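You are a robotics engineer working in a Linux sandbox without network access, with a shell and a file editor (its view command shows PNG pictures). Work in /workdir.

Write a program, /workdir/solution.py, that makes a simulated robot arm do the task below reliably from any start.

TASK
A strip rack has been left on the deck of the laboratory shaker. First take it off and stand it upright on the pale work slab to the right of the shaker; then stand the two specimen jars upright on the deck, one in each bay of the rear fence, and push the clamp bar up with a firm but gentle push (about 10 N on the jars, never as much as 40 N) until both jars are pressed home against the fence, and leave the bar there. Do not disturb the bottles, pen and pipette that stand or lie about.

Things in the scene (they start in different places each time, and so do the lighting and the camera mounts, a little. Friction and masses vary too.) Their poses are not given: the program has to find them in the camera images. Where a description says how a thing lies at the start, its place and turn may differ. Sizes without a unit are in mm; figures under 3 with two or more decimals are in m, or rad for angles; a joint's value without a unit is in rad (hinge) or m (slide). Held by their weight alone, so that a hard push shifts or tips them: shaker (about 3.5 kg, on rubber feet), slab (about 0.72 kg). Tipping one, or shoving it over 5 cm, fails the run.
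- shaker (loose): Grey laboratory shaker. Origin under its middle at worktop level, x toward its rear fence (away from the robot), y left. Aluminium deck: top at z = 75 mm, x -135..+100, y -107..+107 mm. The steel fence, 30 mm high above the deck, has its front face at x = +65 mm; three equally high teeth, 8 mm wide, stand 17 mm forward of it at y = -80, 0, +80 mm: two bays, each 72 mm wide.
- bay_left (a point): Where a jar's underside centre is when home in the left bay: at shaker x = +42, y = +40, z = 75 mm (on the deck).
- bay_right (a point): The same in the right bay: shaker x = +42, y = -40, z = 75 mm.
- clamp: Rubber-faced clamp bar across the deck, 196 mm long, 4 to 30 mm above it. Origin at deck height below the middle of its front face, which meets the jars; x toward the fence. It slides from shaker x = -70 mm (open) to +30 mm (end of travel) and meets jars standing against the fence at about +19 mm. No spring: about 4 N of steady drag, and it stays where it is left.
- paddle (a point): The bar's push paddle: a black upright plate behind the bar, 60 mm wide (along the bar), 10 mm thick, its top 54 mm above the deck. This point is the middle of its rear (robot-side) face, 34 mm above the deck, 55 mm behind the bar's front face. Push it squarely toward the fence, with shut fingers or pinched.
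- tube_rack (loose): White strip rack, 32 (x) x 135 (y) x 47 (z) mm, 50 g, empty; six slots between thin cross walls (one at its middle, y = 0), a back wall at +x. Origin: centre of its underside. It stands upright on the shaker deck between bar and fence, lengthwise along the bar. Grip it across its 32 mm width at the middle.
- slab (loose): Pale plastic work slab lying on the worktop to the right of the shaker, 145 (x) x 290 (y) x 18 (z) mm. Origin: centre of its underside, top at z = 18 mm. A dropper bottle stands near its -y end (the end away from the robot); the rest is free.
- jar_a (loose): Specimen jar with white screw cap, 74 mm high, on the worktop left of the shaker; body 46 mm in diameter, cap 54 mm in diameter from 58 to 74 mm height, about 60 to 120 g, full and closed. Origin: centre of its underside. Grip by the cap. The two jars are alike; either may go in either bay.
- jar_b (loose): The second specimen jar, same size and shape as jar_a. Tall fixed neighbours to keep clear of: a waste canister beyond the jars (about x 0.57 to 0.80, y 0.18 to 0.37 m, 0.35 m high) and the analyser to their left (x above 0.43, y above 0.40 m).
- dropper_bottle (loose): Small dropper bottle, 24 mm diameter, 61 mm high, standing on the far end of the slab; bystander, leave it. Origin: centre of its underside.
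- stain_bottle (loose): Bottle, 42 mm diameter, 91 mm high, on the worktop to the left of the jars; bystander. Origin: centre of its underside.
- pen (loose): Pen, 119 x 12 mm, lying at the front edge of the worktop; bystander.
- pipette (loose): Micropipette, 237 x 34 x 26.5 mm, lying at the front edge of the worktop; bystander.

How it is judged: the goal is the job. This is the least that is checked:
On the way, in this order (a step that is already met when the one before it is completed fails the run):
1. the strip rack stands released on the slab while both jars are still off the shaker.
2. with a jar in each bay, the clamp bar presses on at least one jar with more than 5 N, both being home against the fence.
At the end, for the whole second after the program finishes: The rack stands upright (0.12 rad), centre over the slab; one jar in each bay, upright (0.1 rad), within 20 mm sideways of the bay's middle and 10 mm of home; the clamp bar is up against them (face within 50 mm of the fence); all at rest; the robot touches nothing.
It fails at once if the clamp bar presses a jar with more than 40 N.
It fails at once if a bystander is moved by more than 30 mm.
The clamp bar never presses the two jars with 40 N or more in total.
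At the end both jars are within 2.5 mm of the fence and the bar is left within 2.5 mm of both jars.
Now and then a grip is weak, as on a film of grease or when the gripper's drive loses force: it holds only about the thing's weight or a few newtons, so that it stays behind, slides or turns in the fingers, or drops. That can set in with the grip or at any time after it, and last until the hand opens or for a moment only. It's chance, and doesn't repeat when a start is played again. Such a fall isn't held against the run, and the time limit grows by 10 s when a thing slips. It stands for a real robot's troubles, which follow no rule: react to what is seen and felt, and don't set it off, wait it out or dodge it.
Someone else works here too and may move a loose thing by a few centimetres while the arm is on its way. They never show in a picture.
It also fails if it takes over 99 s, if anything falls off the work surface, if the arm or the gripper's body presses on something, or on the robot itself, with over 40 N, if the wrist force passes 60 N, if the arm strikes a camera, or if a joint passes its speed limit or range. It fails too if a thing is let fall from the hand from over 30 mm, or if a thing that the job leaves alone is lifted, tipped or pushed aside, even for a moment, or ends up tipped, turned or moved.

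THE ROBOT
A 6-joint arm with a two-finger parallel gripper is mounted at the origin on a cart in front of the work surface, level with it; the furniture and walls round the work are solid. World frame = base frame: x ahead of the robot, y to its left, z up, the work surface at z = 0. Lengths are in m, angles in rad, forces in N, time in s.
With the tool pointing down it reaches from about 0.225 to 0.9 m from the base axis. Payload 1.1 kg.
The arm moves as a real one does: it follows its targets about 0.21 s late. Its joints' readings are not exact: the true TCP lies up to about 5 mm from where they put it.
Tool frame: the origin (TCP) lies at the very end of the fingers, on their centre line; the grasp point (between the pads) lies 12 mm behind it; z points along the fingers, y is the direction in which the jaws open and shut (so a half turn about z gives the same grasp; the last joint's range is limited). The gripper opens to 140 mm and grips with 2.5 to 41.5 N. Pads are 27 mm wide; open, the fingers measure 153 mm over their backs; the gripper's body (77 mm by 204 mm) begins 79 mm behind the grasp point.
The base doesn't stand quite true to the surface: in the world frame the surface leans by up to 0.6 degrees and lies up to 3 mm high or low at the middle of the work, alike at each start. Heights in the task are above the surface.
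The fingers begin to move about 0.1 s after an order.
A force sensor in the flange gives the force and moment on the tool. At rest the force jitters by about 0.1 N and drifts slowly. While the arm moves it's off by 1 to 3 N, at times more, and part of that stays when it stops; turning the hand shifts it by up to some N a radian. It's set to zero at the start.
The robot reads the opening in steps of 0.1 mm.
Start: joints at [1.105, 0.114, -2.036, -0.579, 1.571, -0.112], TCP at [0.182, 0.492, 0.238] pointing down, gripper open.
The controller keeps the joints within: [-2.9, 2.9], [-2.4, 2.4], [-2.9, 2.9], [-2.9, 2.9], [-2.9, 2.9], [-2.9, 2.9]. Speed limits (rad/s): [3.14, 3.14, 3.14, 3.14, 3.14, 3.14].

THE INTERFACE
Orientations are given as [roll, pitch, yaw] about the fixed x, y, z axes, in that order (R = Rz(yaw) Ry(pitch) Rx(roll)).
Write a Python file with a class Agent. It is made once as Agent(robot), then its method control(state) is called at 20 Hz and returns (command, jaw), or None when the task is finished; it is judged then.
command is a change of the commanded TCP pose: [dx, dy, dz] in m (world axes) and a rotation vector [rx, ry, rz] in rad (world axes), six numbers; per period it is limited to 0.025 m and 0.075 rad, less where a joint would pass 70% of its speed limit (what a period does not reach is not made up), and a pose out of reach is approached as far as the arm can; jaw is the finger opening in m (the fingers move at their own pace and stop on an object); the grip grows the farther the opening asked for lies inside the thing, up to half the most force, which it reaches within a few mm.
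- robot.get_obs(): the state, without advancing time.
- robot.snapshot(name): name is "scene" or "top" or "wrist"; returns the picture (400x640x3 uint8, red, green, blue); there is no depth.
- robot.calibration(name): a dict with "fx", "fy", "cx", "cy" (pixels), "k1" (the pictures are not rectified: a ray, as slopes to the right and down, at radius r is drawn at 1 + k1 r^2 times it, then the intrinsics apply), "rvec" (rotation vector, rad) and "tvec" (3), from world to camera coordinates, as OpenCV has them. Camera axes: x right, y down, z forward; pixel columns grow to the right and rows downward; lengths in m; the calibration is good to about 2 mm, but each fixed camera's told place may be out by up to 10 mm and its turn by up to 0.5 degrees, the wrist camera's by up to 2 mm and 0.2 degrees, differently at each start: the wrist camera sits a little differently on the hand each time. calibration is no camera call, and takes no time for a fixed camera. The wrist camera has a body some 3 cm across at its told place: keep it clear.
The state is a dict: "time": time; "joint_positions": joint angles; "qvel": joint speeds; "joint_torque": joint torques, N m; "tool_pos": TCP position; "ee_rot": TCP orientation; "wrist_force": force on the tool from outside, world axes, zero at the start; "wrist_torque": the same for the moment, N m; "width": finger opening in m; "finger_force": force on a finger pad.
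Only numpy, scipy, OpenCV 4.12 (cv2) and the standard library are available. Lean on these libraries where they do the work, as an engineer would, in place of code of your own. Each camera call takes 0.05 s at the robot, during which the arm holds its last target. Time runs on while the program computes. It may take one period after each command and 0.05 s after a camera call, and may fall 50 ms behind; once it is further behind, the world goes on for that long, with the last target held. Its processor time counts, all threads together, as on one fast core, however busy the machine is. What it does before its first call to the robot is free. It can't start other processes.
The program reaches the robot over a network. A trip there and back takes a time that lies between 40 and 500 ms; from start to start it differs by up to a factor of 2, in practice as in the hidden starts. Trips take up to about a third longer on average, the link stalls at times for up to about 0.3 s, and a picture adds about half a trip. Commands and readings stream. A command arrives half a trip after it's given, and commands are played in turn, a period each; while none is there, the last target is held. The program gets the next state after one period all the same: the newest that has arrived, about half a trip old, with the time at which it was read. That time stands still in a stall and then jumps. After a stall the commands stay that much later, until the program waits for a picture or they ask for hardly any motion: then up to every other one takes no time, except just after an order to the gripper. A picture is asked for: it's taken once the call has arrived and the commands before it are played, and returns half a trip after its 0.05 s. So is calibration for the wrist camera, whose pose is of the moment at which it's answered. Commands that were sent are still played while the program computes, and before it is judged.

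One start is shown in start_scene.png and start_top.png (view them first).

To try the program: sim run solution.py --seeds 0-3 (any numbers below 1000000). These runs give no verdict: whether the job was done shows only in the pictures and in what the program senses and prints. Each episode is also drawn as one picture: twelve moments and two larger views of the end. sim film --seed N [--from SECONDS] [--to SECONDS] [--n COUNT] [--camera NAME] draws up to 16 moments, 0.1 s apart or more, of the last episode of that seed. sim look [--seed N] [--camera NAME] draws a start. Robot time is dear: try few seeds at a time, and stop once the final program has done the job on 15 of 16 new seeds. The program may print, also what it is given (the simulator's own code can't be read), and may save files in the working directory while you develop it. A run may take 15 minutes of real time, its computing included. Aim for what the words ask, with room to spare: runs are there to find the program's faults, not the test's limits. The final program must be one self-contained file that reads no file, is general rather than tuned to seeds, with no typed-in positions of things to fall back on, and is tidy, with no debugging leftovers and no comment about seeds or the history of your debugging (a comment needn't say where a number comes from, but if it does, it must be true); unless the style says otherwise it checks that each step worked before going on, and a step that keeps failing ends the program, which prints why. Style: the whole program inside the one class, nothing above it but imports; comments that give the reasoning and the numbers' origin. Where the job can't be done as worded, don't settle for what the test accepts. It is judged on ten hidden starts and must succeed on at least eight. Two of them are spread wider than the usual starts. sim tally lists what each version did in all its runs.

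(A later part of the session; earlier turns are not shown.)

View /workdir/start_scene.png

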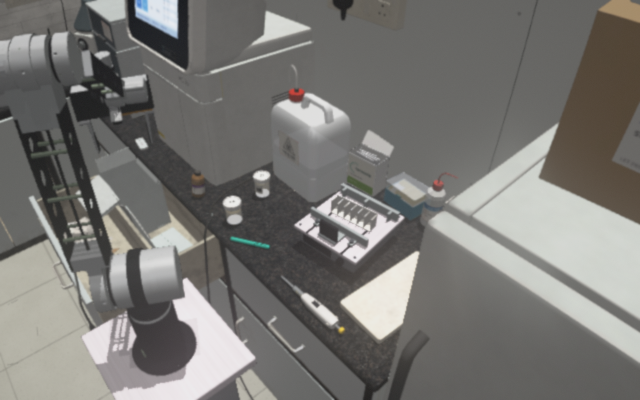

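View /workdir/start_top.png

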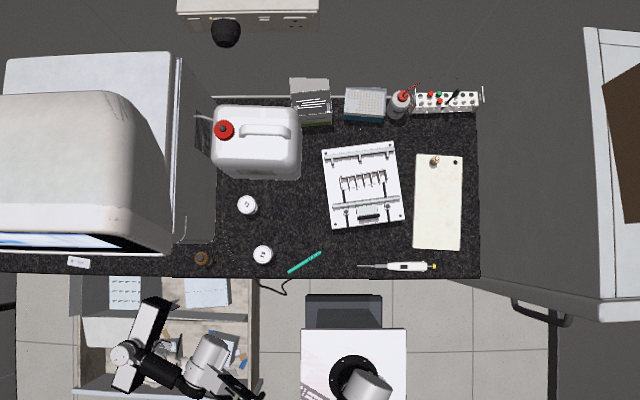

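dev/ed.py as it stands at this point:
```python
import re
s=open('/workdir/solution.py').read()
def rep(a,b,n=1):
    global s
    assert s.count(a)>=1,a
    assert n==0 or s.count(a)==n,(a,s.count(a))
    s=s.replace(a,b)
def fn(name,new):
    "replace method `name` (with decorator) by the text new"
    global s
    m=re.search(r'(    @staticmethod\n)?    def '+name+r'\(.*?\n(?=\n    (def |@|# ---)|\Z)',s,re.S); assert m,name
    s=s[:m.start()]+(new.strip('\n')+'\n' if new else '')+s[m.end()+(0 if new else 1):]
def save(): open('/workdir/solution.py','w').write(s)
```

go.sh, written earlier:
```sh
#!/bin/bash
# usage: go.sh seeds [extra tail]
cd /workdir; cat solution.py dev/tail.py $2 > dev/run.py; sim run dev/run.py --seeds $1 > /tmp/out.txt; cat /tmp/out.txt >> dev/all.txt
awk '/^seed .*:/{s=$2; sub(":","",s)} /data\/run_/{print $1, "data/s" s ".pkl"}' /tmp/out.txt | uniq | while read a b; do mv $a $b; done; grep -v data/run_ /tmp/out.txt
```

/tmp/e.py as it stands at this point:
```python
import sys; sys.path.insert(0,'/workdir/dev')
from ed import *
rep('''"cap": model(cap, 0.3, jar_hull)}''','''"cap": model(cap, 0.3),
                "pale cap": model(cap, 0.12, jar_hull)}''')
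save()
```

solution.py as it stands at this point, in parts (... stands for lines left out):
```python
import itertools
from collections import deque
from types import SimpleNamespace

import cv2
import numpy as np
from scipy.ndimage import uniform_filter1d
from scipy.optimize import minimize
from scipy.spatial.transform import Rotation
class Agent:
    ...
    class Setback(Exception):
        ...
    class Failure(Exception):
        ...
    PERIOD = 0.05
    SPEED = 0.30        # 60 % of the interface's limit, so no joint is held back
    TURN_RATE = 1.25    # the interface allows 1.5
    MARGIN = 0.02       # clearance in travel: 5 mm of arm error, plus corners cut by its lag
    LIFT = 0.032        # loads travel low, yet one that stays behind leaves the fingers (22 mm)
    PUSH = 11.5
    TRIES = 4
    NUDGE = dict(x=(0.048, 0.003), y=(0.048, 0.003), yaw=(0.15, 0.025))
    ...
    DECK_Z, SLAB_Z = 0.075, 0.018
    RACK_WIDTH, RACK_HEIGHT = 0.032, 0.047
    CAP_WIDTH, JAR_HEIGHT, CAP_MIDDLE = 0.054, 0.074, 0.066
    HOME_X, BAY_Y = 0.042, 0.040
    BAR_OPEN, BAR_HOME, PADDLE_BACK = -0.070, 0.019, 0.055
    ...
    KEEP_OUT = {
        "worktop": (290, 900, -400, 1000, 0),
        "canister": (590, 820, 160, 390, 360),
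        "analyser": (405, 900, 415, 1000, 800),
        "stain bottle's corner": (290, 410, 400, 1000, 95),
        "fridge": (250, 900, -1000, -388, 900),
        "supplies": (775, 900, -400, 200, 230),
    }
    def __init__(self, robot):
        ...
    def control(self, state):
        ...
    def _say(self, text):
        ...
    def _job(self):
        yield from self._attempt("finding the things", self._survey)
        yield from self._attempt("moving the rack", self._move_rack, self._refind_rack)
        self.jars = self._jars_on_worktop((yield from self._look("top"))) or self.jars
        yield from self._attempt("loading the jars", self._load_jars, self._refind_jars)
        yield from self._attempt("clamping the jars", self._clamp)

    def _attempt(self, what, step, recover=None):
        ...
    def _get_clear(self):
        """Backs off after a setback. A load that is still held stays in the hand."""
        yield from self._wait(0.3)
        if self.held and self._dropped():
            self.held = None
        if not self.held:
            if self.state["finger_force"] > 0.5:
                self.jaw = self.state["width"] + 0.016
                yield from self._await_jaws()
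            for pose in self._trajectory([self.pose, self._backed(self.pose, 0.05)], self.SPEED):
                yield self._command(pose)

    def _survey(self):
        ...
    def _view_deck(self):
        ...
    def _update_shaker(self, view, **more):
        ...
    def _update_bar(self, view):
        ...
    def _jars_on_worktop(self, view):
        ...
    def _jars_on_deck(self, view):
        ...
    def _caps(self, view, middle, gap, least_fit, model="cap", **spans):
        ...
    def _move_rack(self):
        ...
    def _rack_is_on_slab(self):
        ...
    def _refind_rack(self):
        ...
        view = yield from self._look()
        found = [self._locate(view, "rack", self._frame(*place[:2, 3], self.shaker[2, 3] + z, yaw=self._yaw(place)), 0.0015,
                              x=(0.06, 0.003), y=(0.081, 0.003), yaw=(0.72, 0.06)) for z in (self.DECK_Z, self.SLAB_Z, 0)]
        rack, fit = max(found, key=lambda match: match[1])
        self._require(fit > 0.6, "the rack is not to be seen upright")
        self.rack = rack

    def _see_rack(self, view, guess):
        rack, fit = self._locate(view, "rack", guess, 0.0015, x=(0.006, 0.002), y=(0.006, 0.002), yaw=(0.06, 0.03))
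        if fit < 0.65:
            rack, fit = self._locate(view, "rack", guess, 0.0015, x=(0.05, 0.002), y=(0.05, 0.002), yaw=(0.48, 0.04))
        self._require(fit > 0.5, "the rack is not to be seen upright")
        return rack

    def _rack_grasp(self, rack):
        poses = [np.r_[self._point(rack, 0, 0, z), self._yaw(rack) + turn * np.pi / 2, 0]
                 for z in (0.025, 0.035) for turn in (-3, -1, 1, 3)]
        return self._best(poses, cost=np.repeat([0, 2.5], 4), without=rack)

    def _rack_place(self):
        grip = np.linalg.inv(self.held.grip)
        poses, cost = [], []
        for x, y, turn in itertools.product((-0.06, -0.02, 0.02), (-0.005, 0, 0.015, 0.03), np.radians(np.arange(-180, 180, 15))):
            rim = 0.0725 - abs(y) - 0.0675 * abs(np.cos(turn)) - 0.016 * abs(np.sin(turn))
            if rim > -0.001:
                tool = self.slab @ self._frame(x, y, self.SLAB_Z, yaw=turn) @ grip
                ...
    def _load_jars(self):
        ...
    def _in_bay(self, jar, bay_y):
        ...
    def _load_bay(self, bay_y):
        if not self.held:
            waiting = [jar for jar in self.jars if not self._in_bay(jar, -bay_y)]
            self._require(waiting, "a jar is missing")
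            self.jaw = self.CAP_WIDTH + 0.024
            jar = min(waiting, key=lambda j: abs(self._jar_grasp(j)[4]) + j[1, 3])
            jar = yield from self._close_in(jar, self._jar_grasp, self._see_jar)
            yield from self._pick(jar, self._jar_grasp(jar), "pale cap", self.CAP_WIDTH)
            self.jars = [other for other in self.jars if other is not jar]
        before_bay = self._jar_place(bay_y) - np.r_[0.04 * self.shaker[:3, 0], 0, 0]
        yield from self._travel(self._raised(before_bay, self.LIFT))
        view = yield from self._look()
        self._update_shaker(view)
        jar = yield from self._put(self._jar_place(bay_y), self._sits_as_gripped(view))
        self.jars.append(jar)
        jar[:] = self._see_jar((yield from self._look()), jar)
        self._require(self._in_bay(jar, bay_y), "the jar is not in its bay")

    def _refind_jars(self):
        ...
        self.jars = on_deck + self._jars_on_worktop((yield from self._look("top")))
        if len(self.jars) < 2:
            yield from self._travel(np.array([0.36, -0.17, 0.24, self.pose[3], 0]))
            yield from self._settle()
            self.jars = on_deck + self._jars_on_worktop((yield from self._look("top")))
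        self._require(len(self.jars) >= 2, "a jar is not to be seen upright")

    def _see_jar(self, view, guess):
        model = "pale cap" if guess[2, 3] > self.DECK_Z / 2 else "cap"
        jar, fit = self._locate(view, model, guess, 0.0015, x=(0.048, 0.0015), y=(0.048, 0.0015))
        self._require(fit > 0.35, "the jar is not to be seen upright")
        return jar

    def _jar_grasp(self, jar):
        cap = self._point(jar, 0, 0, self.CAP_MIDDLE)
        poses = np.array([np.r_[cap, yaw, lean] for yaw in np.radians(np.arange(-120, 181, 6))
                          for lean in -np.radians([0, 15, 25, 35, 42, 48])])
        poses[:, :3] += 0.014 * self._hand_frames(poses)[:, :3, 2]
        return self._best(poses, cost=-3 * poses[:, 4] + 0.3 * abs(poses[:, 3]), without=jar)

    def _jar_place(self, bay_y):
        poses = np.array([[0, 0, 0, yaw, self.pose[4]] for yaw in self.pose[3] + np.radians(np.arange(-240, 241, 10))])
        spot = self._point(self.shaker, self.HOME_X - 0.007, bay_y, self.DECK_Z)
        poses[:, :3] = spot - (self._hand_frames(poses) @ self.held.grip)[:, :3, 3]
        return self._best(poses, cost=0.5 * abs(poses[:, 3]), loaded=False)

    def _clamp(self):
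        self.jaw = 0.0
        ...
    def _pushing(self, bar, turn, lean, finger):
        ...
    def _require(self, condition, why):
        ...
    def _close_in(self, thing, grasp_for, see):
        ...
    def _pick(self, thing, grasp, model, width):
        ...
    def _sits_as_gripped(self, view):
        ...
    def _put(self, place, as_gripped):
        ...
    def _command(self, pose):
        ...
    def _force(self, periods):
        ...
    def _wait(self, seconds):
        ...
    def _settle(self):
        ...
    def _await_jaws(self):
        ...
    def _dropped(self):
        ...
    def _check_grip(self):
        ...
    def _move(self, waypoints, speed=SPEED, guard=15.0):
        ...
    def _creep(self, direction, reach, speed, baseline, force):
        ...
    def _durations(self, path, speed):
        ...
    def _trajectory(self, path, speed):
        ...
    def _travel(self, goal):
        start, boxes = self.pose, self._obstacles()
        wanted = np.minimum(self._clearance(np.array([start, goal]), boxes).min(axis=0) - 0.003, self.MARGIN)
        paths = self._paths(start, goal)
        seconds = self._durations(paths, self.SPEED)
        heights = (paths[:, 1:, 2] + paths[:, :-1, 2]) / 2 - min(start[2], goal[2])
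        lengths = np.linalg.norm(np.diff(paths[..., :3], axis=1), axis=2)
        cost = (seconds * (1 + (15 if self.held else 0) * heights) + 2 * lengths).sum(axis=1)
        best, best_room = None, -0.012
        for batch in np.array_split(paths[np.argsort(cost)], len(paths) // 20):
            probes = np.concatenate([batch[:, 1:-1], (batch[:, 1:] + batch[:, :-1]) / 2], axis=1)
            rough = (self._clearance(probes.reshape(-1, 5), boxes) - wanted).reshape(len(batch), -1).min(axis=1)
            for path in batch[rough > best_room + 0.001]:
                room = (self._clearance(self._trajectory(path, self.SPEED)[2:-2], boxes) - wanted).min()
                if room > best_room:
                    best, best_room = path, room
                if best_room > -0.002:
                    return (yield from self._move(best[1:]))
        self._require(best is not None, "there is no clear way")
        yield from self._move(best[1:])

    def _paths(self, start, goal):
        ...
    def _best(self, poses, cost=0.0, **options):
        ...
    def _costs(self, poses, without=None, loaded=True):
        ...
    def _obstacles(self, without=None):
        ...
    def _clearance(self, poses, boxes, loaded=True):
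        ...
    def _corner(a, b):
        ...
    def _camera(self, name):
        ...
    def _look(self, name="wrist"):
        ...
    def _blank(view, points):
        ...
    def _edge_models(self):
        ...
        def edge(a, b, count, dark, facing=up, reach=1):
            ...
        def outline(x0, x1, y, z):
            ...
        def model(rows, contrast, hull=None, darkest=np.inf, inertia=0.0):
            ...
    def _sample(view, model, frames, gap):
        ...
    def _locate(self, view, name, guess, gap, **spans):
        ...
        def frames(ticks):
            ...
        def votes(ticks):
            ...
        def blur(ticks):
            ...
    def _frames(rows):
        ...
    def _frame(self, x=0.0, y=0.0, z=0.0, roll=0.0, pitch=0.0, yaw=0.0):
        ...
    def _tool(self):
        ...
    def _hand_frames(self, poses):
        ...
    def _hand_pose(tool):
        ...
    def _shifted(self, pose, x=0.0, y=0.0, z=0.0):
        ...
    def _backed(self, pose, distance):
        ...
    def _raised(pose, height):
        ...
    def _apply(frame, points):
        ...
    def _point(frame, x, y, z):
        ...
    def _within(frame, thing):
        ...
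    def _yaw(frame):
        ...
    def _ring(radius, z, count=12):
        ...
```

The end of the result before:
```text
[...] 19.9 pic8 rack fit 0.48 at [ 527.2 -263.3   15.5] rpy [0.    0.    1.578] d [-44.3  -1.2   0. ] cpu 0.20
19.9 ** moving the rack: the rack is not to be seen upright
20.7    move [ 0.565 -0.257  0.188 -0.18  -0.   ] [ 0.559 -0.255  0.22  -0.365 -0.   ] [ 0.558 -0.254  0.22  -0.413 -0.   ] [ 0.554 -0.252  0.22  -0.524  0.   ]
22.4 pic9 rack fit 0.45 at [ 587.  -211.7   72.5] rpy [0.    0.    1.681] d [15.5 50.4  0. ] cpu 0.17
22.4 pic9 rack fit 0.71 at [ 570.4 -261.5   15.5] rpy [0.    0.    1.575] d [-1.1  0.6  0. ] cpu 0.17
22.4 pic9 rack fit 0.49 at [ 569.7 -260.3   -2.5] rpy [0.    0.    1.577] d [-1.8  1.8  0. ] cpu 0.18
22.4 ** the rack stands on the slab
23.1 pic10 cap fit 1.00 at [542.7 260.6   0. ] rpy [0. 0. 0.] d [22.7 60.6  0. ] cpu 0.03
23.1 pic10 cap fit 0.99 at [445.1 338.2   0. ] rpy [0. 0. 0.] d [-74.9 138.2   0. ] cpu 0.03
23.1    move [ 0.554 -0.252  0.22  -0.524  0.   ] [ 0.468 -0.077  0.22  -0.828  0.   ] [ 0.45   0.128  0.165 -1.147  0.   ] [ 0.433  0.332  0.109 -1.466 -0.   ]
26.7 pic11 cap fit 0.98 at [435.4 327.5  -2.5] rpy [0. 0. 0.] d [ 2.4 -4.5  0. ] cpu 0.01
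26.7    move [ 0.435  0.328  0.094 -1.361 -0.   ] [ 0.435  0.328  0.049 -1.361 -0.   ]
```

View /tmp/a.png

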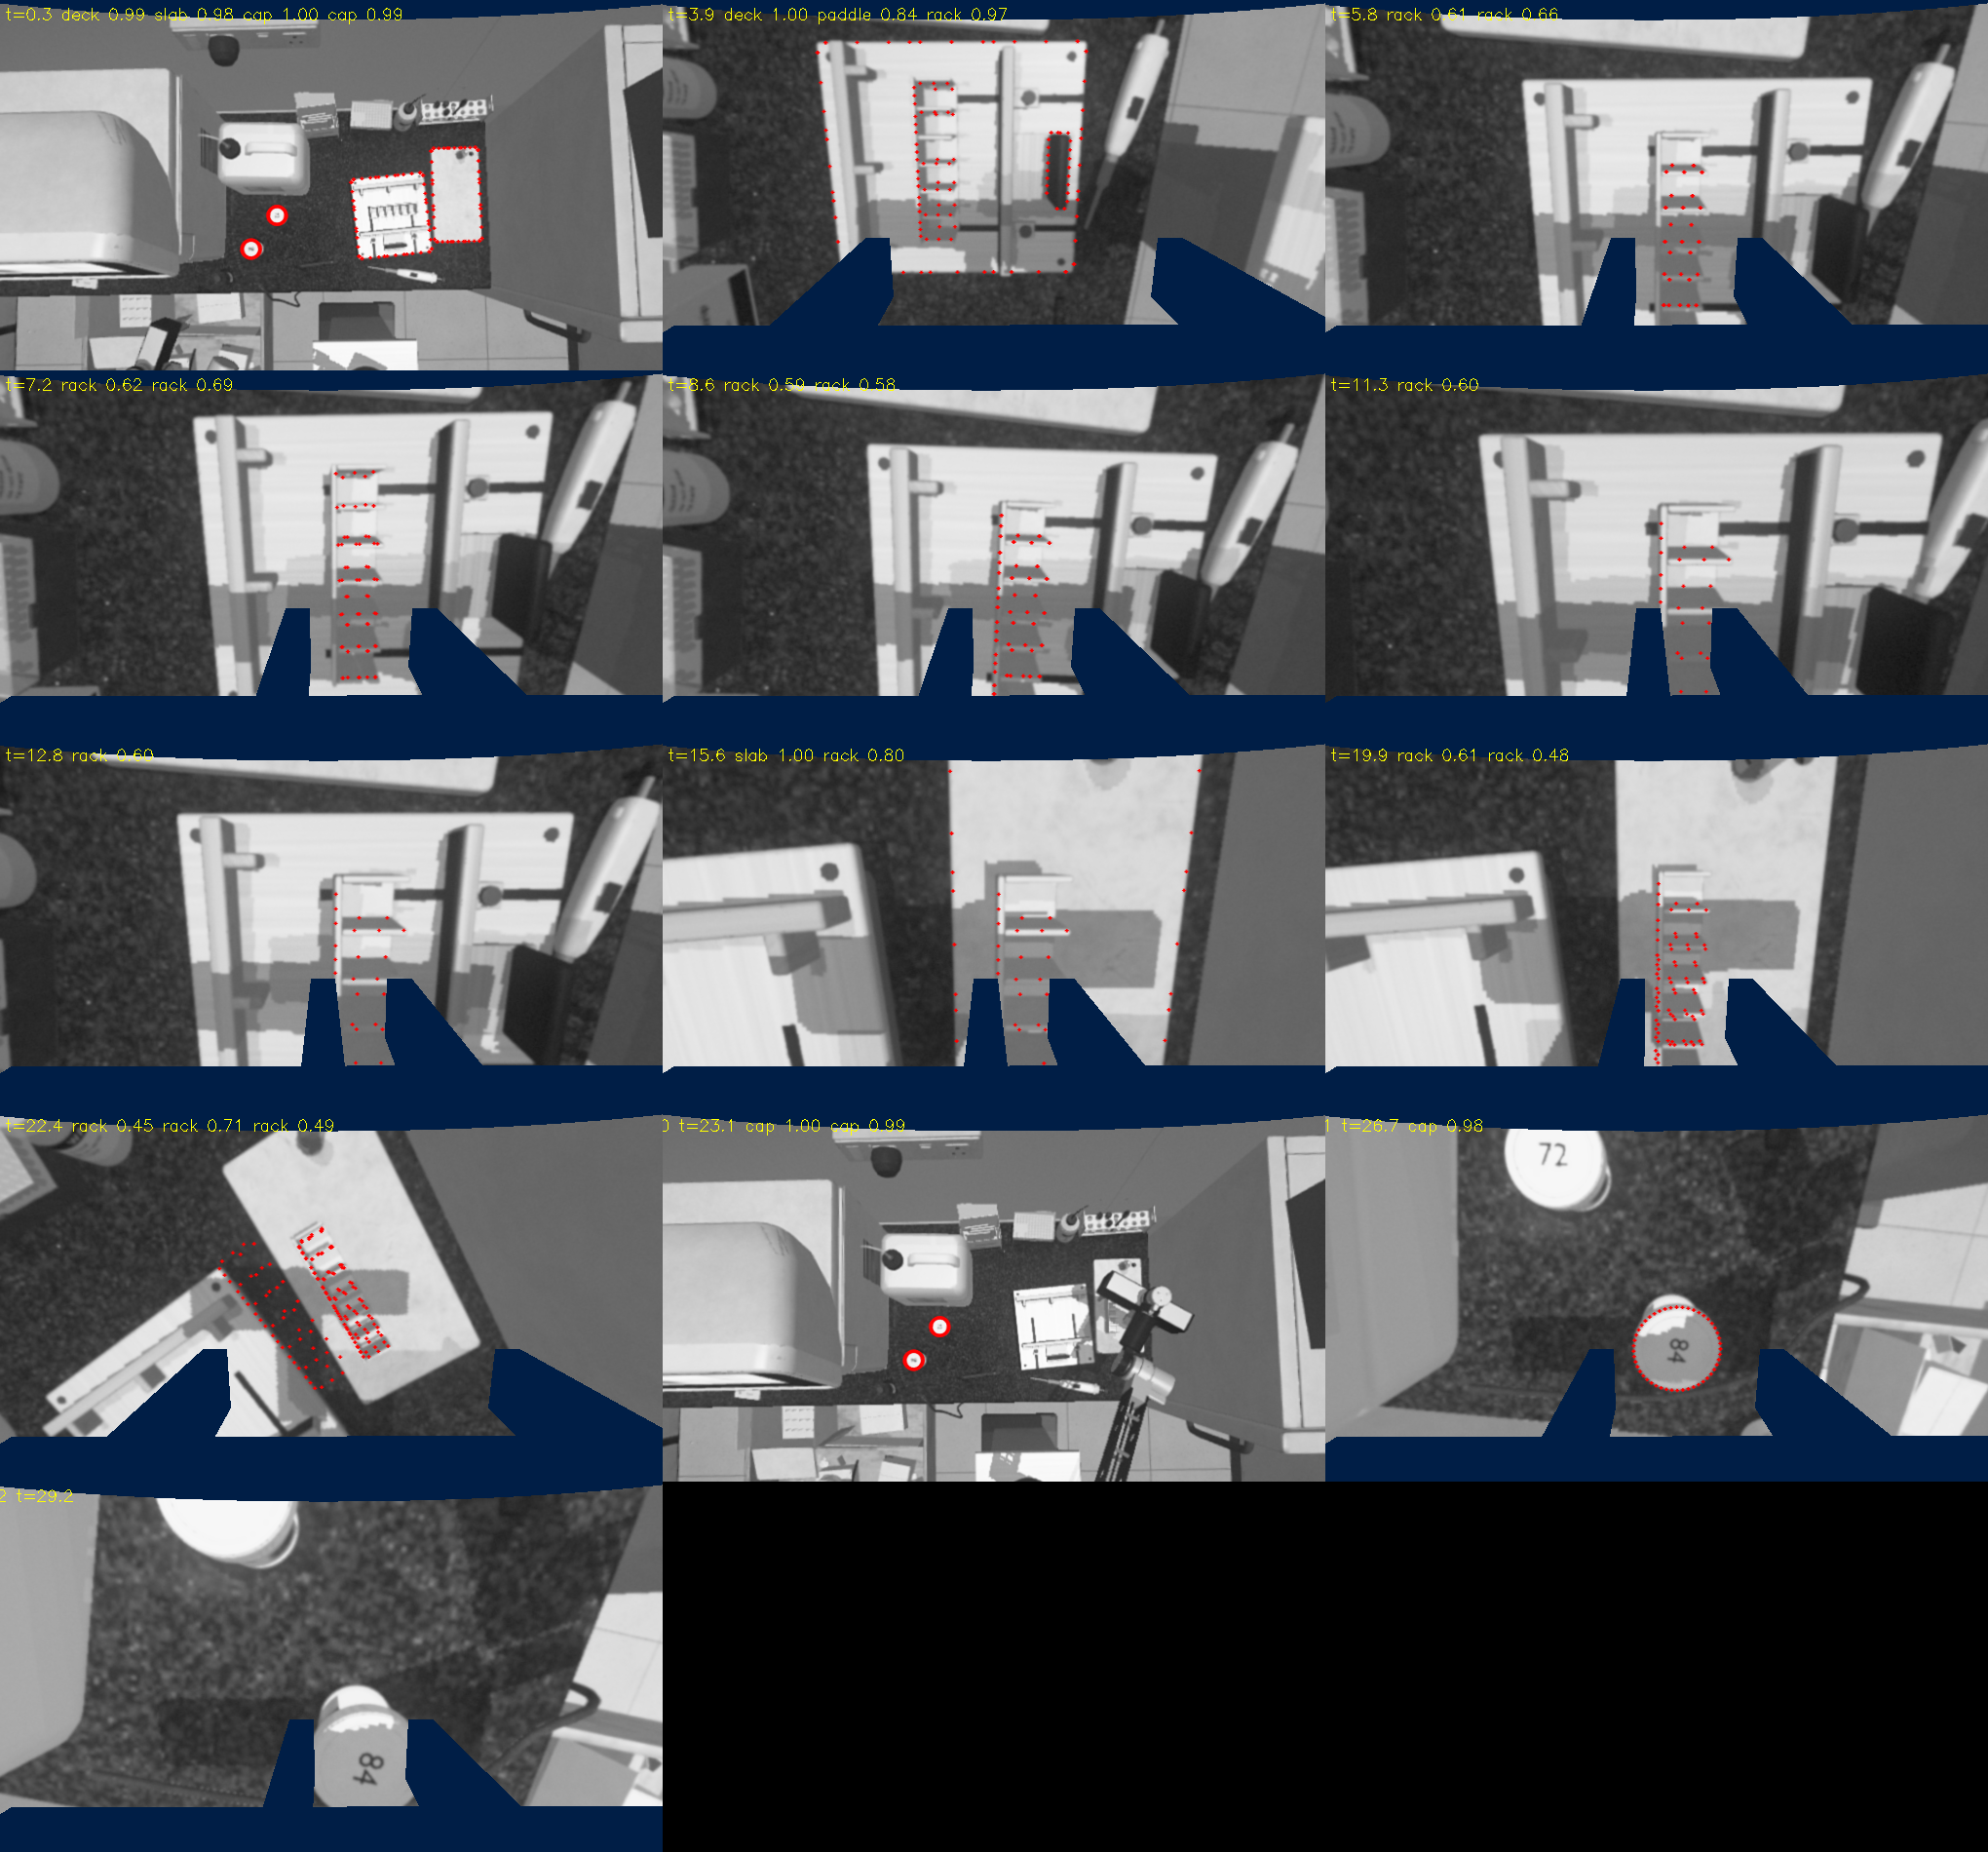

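```bash
cd /workdir; cat > /tmp/e.py <<'E'
import sys; sys.path.insert(0,'/workdir/dev')
from ed import *
fn('_see_rack','''
    def _see_rack(self, view, guess):
        """Confirms the rack's pose from close by.

        Here the hand shades it and hides one end, so a match one slot along can look as good
        as the true one. A clearly better match elsewhere only calls for a look from higher up.
        """
        rack, fit = self._locate(view, "rack", guess, 0.0015, x=(0.004, 0.002), y=(0.004, 0.002), yaw=(0.06, 0.03))
        if fit < 0.8:
            rival, rival_fit = self._locate(view, "rack", guess, 0.0015, x=(0.04, 0.002), y=(0.024, 0.002), yaw=(0.4, 0.04))
            same = np.linalg.norm(self._within(rack, rival)) < 0.004 and abs(self._yaw(np.linalg.inv(rack) @ rival)) < 0.06
            self._require(fit > 0.45 and (same or rival_fit < fit + 0.15), "the rack is not seen where it should be")
        return rack
''')
rep("""        self.jars = self._jars_on_worktop((yield from self._look("top"))) or self.jars
""","")
rep("""        if not self.held:
            waiting = [""","""        if not self.held:
            seen = [jar for jar in self.jars if self._on_deck(jar)] + self._jars_on_worktop((yield from self._look("top")))
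            if len(seen) == 2:
                self.jars = seen
            waiting = [""")
rep("self._close_in(jar, self._jar_grasp, self._see_jar)","self._close_in(jar, self._jar_grasp, self._see_jar_and_neighbour)")
fn('_in_bay','''
    def _on_deck(self, jar):
        return jar[2, 3] > self.DECK_Z / 2

    def _in_bay(self, jar, bay_y):
        x, y, _ = self._within(self.shaker, jar)
        return self._on_deck(jar) and abs(y - bay_y) < 0.009 and x > 0.02
''')
fn('_see_jar','''
    def _see_jar(self, view, guess):
        model, least_fit = ("pale cap", 0.35) if self._on_deck(guess) else ("cap", 0.6)
        jar, fit = self._locate(view, model, guess, 0.0015, x=(0.048, 0.0015), y=(0.048, 0.0015))
        self._require(fit > least_fit, "the jar is not to be seen upright")
        return jar

    def _see_jar_and_neighbour(self, view, guess):
        jar = self._see_jar(view, guess)
        self._blank(view, self._apply(jar, np.r_[self._ring(0.032, self.JAR_HEIGHT), self._ring(0.028, 0)]))
        for other in self.jars:
            if other is not guess and not self._on_deck(other):
                with suppress(self.Setback):    # out of sight is out of the fingers' way
                    other[:] = self._see_jar(view, other)
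        return jar
''')
rep("from types import","from contextlib import suppress\nfrom types import")
rep("""        wanted = np.minimum(self._clearance(np.array([start, goal]), boxes).min(axis=0) - 0.003, self.MARGIN)
""","""        margins = np.full(len(boxes[0]), self.MARGIN)
        margins[len(margins) - len(self.jars):] += [0 if self._on_deck(jar) else 0.025 for jar in self.jars]
        wanted = np.minimum(self._clearance(np.array([start, goal]), boxes).min(axis=0) - 0.003, margins)
""")
save()
E
python3 /tmp/e.py; python3 -c "import solution"; time dev/go.sh 20; python3 dev/off.py 20
```

View /tmp/a.png

```text
seed 20: ran (82.48 s, 3.23 s of it while the program computed)
  peaks (forces smoothed over 0.04 s; joint_speed as a share of its limit): {'wrist_N': 21.58, 'joint_speed': 0.59}; upsets: ['jar_a was moved 26 mm at 17.2 s']
  printed:
    [ 15.1 s] the rack stands on the slab
    [ 21.5 s] loading the jars: it slipped from the fingers
    [ 43.2 s] a jar stands in the right bay
    [ 50.4 s] loading the jars: the fingers did not close on it
    [ 67.5 s] a jar stands in the left bay
    [ 81.0 s] pressed with 11.3 N; the jars and the bar are seen [ 0.5 -0.9 -0.8] mm short of home
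    [ 81.0 s] job done
seed 20 drawn, picture: /workdir/pics/film_10_20.png
1 run
0.2 pic0 deck fit 1.00 at [632.9 -11.4   0. ] rpy [ 0.     0.    -0.079] d [ 52.9 -11.4   0. ] cpu 0.14
0.2 pic0 slab fit 1.00 at [ 580.3 -256.2    0. ] rpy [0.    0.    0.007] d [ 20.3 -16.2   0. ] cpu 0.08
0.2 pic0 cap fit 1.00 at [374.7 309.5   0. ] rpy [0. 0. 0.] d [-145.3  109.5    0. ] cpu 0.03
0.2 pic0 cap fit 0.99 at [528.8 314.2   0. ] rpy [0. 0. 0.] d [  8.8 114.2   0. ] cpu 0.03
0.2    move [0.324 0.306 0.239 1.313 0.   ] [0.467 0.121 0.24  1.41  0.   ] [ 0.59  -0.038  0.24   1.492  0.   ] [ 0.59  -0.038  0.24   1.492  0.   ]
3.9 pic1 deck fit 1.00 at [632.6  -4.2  -2.6] rpy [ 0.     0.    -0.079] d [-0.4  7.2 -2.6] cpu 0.10
3.9 pic1 paddle fit 0.85 at [573.8   0.4  72.4] rpy [ 0.     0.    -0.079] d [-38.8   3.1   0. ] cpu 0.00
3.9 pic1 rack fit 0.84 at [630.7  -6.9  72.4] rpy [ 0.     0.    -0.082] d [ 3.2 -3.1  0. ] cpu 0.24
3.9    move [ 0.596 -0.033  0.24   1.492  0.   ] [ 0.602 -0.029  0.24   1.491  0.   ] [ 0.616 -0.018  0.199  1.49   0.   ] [ 0.631 -0.007  0.157  1.489  0.   ]
5.6 pic2 rack fit 0.87 at [631.3  -6.   72.4] rpy [ 0.     0.    -0.081] d [0.5 0.9 0. ] cpu 0.01
5.6    move [ 0.631 -0.006  0.142  1.489  0.   ] [ 0.631 -0.006  0.097  1.489  0.   ]
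7.9 pic3 rack fit 0.64 at [629.9  -6.1  72.4] rpy [ 0.     0.    -0.081] d [-1.2 -0.2  0. ] cpu 0.01
7.9    move [ 0.631 -0.006  0.129  1.489  0.   ]
9.1 pic4 rack fit 0.53 at [629.8  -6.1 105.4] rpy [ 0.    -0.    -0.081] d [-0.  -0.   0.7] cpu 0.00
9.1    move [ 0.614 -0.067  0.142  1.25   0.   ] [ 0.596 -0.128  0.154  1.01   0.   ] [ 0.578 -0.189  0.113  0.77   0.   ] [ 0.561 -0.25   0.072  0.53   0.   ]
11.2 pic5 slab fit 1.00 at [ 578.7 -245.6   -2.6] rpy [ 0.     0.    -0.004] d [-1.2  3.4  0. ] cpu 0.04
11.2 pic5 rack fit 0.52 at [ 560.3 -248.9   47.8] rpy [ 0.    -0.002 -1.04 ] d [ 0.  -0.  -0.4] cpu 0.00
11.2    move [ 0.56  -0.246  0.072  0.52   0.   ] [ 0.56  -0.246  0.045  0.52   0.   ]
13.7    move [ 0.56  -0.246  0.107  0.52   0.   ]
15.1 pic6 rack fit 0.73 at [ 558.5 -248.5   15.4] rpy [ 0.     0.    -1.051] d [-0.2 -2.9  0. ] cpu 0.01
15.1 pic6 rack fit 0.73 at [ 558.5 -248.5   15.4] rpy [ 0.     0.    -1.049] d [-0.2 -3.   0. ] cpu 0.07
15.1 ** the rack stands on the slab
15.3 pic7 cap fit 1.00 at [374.4 309.7   0. ] rpy [0. 0. 0.] d [-145.6  109.7    0. ] cpu 0.03
15.3 pic7 cap fit 0.99 at [528.8 314.1   0. ] rpy [0. 0. 0.] d [  8.8 114.1   0. ] cpu 0.03
15.3    move [ 0.488 -0.106  0.108  0.493  0.   ] [0.417 0.035 0.109 0.467 0.   ] [0.404 0.12  0.109 0.452 0.   ] [ 0.374  0.317  0.109  0.419 -0.   ]
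18.6 pic8 cap fit 0.96 at [378.3 318.2  -2.6] rpy [0. 0. 0.] d [4.2 1.4 0. ] cpu 0.02
18.6 pic8 cap fit 0.91 at [509.2 337.6  -2.6] rpy [0. 0. 0.] d [-19.2  16.2   0. ] cpu 0.02
18.6    move [ 0.378  0.318  0.094  0.419 -0.   ] [ 0.378  0.318  0.049  0.419 -0.   ]
20.9 pic9 pale cap fit 0.75 at [378.7 319.   -2.6] rpy [ 0.  0. -0.] d [0.6 0.3 0. ] cpu 0.00
20.9    move [0.378 0.318 0.081 0.419 0.   ]
21.5 ** loading the jars: it slipped from the fingers
22.4    move [0.452 0.196 0.184 0.794 0.   ] [0.526 0.074 0.237 1.17  0.   ] [0.545 0.042 0.237 1.267 0.   ] [ 0.589 -0.031  0.237  1.492  0.   ]
25.1 pic10 deck fit 1.00 at [632.5  -4.4  -2.6] rpy [ 0.     0.    -0.079] d [-0.  -0.2 -0. ] cpu 0.10
25.1 pic10 paddle fit 0.83 at [573.8   0.3  72.4] rpy [ 0.     0.    -0.079] d [-38.7   3.1   0. ] cpu 0.00
25.1 pic10 pale cap fit 0.48 at [606.4  82.4  72.4] rpy [ 0.     0.    -0.079] d [-26.1  86.7   0. ] cpu 0.02
25.1 pic10 pale cap fit 0.35 at [594.  -68.2  72.4] rpy [ 0.     0.    -0.079] d [-38.5 -63.8   0. ] cpu 0.02
25.4 pic11 cap fit 1.00 at [378.  312.1   0. ] rpy [0. 0. 0.] d [-142.   112.1    0. ] cpu 0.03
25.4 pic11 cap fit 1.00 at [507.7 329.    0. ] rpy [0. 0. 0.] d [-12.3 129.    0. ] cpu 0.03
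25.7 pic12 cap fit 1.00 at [378.  312.1   0. ] rpy [0. 0. 0.] d [-142.   112.1    0. ] cpu 0.03
25.7 pic12 cap fit 1.00 at [507.7 329.    0. ] rpy [0. 0. 0.] d [-12.3 129.    0. ] cpu 0.03
25.7    move [0.558 0.022 0.237 1.331 0.   ] [0.526 0.074 0.237 1.17  0.   ] [0.452 0.197 0.173 0.794 0.   ] [ 0.378  0.319  0.109  0.419 -0.   ]
28.4 pic13 cap fit 0.97 at [381.2 319.9  -2.6] rpy [0. 0. 0.] d [3.6 0.5 0. ] cpu 0.02
28.4 pic13 cap fit 0.94 at [509.  337.7  -2.6] rpy [0. 0. 0.] d [1.7 1.5 0. ] cpu 0.01
28.4    move [ 0.381  0.32   0.094  0.419 -0.   ] [ 0.381  0.32   0.049  0.419 -0.   ]
30.8 pic14 pale cap fit 0.77 at [382.2 319.9  -2.6] rpy [ 0.  0. -0.] d [ 1. -0.  0.] cpu 0.00
30.8    move [0.381 0.32  0.081 0.419 0.   ]
32.1 pic15 pale cap fit 0.76 at [382.  319.8  28.3] rpy [ 0.     0.001 -0.   ] d [-0.   0.  -0.8] cpu 0.00
32.1    move [ 0.441  0.193  0.144  0.419 -0.   ] [ 0.501  0.066  0.206  0.419 -0.   ] [ 0.623 -0.043  0.206 -0.105 -0.   ] [ 0.623 -0.043  0.156 -0.105 -0.   ]
35.3 pic16 deck fit 0.96 at [631.4  -3.6  -2.6] rpy [ 0.     0.    -0.078] d [-1.1  0.8  0. ] cpu 0.04
35.3 pic16 pale cap fit 0.29 at [624.7 -43.7 103.9] rpy [ 0.001 -0.001 -0.524] d [ 0.   0.  -1.4] cpu 0.00
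35.3    move [ 0.662 -0.046  0.156 -0.105 -0.   ] [ 0.662 -0.046  0.156 -0.105 -0.   ]
41.7    move [ 0.662 -0.046  0.193 -0.105 -0.   ]
43.2 pic17 pale cap fit 0.63 at [661.5 -46.6  72.4] rpy [ 0.     0.    -0.524] d [-1.6 -0.3  0. ] cpu 0.02
43.2 ** a jar stands in the right bay
43.4 pic18 cap fit 1.00 at [507.7 329.2   0. ] rpy [0. 0. 0.] d [-12.3 129.2   0. ] cpu 0.03
43.4 pic18 cap fit 0.67 at [527.7  88.2   0. ] rpy [0. 0. 0.] d [   7.7 -111.8    0. ] cpu 0.03
43.4    move [ 0.654 -0.027  0.193 -0.309 -0.   ] [ 0.645 -0.007  0.193 -0.513 -0.   ] [ 0.626  0.038  0.189 -0.99  -0.   ] [ 0.606  0.082  0.184 -1.466 -0.   ]
45.7 pic19 pale cap fit 0.41 at [564.2  61.8  72.4] rpy [ 0.     0.    -0.079] d [-42.2 -20.5   0. ] cpu 0.02
45.7 pic19 cap fit 0.00 at [461.  289.7  -2.6] rpy [0. 0. 0.] d [-48. -48.   0.] cpu 0.01
45.7    move [ 0.6    0.079  0.184 -1.529 -0.   ] [ 0.594  0.076  0.184 -1.592 -0.   ] [ 0.579  0.069  0.184 -1.738 -0.   ] [ 0.564  0.062  0.184 -1.885 -0.   ]
47.1 pic20 pale cap fit 0.36 at [545.3  55.2  72.4] rpy [ 0.     0.    -0.079] d [-18.9  -6.6   0. ] cpu 0.01
47.1 pic20 cap fit 0.00 at [461.  289.7  -2.6] rpy [0. 0. 0.] d [-48. -48.   0.] cpu 0.01
47.1    move [ 0.56   0.06   0.184 -1.911  0.   ] [ 0.555  0.059  0.184 -1.937  0.   ] [ 0.552  0.058  0.184 -1.953  0.   ] [ 0.545  0.055  0.184 -1.99  -0.   ]
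48.2 pic21 pale cap fit 0.48 at [543.6  52.5  72.4] rpy [ 0.     0.    -0.079] d [-1.7 -2.7  0. ] cpu 0.01
48.2 pic21 cap fit 0.00 at [461.  289.7  -2.6] rpy [0. 0. 0.] d [-48. -48.   0.] cpu 0.01
48.2    move [ 0.544  0.052  0.169 -1.99  -0.   ] [ 0.544  0.052  0.124 -1.99  -0.   ]
50.4 ** loading the jars: the fingers did not close on it
51.2    move [ 0.548  0.045  0.206 -1.819  0.   ] [ 0.552  0.038  0.237 -1.649  0.   ] [ 0.553  0.035  0.237 -1.649  0.   ] [ 0.555  0.032  0.237 -1.649  0.   ]
52.6 pic22 deck fit 1.00 at [632.9  -2.7  -2.7] rpy [ 0.     0.    -0.079] d [ 1.5  1.  -0.1] cpu 0.10
52.6 pic22 paddle fit 0.90 at [574.2   1.9  72.3] rpy [ 0.     0.    -0.079] d [-38.7   3.1   0. ] cpu 0.00
52.6 pic22 pale cap fit 0.89 at [662.1 -45.3  72.3] rpy [ 0.     0.    -0.079] d [ 29.2 -42.6   0. ] cpu 0.02
52.6 pic22 pale cap fit 0.43 at [666.1 -71.8  72.3] rpy [ 0.     0.    -0.079] d [ 33.3 -69.2   0. ] cpu 0.02
52.9 pic23 cap fit 1.00 at [507.6 329.    0. ] rpy [0. 0. 0.] d [-12.4 129.    0. ] cpu 0.03
52.9 pic23 cap fit 0.39 at [529.7  80.    0. ] rpy [0. 0. 0.] d [   9.7 -120.     0. ] cpu 0.02
53.2 pic24 cap fit 1.00 at [507.7 329.    0. ] rpy [0. 0. 0.] d [-12.3 129.    0. ] cpu 0.03
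53.2 pic24 cap fit 0.81 at [527.3  87.2   0. ] rpy [0. 0. 0.] d [   7.3 -112.8    0. ] cpu 0.03
53.2    move [ 0.459  0.074  0.237 -1.057 -0.2  ] [ 0.364  0.116  0.237 -0.464 -0.399] [ 0.424  0.213  0.166  0.187 -0.619] [ 0.484  0.311  0.094  0.838 -0.838]
56.5 pic25 cap fit 0.75 at [509.4 335.6  -2.6] rpy [0. 0. 0.] d [ 2.2 -0.6  0. ] cpu 0.01
56.5    move [ 0.494  0.318  0.084  0.838 -0.838] [ 0.516  0.343  0.054  0.838 -0.838]
58.7 pic26 pale cap fit 0.89 at [509.9 335.8  -2.6] rpy [-0.  0. -0.] d [0.3 0.4 0. ] cpu 0.01
58.7    move [ 0.516  0.343  0.086  0.838 -0.838]
59.9 pic27 pale cap fit 0.88 at [509.5 336.   29.1] rpy [-0.     0.001  0.   ] d [0. 0. 0.] cpu 0.00
59.9    move [ 0.51   0.236  0.136  0.838 -0.838] [ 0.504  0.129  0.186  0.838 -0.838] [ 0.641  0.037  0.186 -0.035 -0.838] [ 0.641  0.037  0.161 -0.035 -0.838]
62.8 pic28 deck fit 0.73 at [640.1  -9.3  -2.7] rpy [ 0.     0.    -0.005] d [ 7.3 -6.6  0. ] cpu 0.04
62.8 pic28 pale cap fit 0.79 at [631.   37.5 104.7] rpy [ 0.    -0.001 -0.872] d [ 0.  -0.  -0.3] cpu 0.00
62.8    move [ 0.685  0.03   0.161 -0.035 -0.838] [ 0.685  0.03   0.134 -0.035 -0.838]
66.0    move [ 0.637  0.032  0.173 -0.035 -0.838]
67.5 pic29 pale cap fit 0.91 at [678.5  30.1  72.3] rpy [ 0.     0.    -0.873] d [ 3.2 -0.5  0. ] cpu 0.02
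67.5 ** a jar stands in the left bay
67.5    move [ 0.539  0.012  0.173 -1.002 -0.312] [ 0.497  0.004  0.173 -1.417 -0.087] [ 0.502 -0.003  0.169 -1.496 -0.043] [ 0.508 -0.009  0.164 -1.576  0.   ]
70.0 pic30 deck fit 0.78 at [632.9  -2.7  -2.7] rpy [ 0.    0.   -0.08] d [-7.3  6.6  0. ] cpu 0.04
70.0 pic30 paddle fit 0.79 at [573.8   2.   72.3] rpy [ 0.    0.   -0.08] d [-39.1   3.1   0. ] cpu 0.00
70.0    move [ 0.501  0.008  0.154 -1.65   0.   ] [ 0.501  0.008  0.104 -1.65   0.   ]
71.2    move [ 0.581  0.002  0.104 -1.65   0.   ]
73.2    move [ 0.587  0.001  0.104 -1.65   0.   ]
78.7    move [ 0.58   0.002  0.104 -1.65   0.   ]
79.2    move [ 0.58   0.002  0.184 -1.65   0.   ]
79.8    move [ 0.595  0.     0.191 -1.65   0.   ] [ 0.61  -0.001  0.197 -1.65   0.   ] [ 0.614 -0.001  0.197 -1.65   0.   ] [ 0.623 -0.002  0.197 -1.65   0.   ]
81.0 pic31 deck fit 1.00 at [632.8  -3.4  -2.7] rpy [ 0.     0.    -0.081] d [-0.1 -0.7  0. ] cpu 0.04
81.0 pic31 paddle fit 0.90 at [652.5  -5.   72.3] rpy [ 0.     0.    -0.081] d [39.7 -3.2  0. ] cpu 0.00
81.0 pic31 pale cap fit 0.99 at [670.9 -46.5  72.3] rpy [ 0.     0.    -0.079] d [ 8.8 -1.2  0. ] cpu 0.02
81.0 pic31 pale cap fit 0.98 at [678.6  30.9  72.3] rpy [ 0.     0.    -0.873] d [0.1 0.8 0. ] cpu 0.01
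81.0 ** pressed with 11.3 N; the jars and the bar are seen [ 0.5 -0.9 -0.8] mm short of home
81.0 ** job done

real	1m19.016s
user	0m0.035s
sys	0m0.013s
```

```text
read_image /tmp/a.png failed: ret.returncode=1, ret.stderr=b'convert: the picture is 2040x4180 pixels; each side may be at most 4096\n'
```

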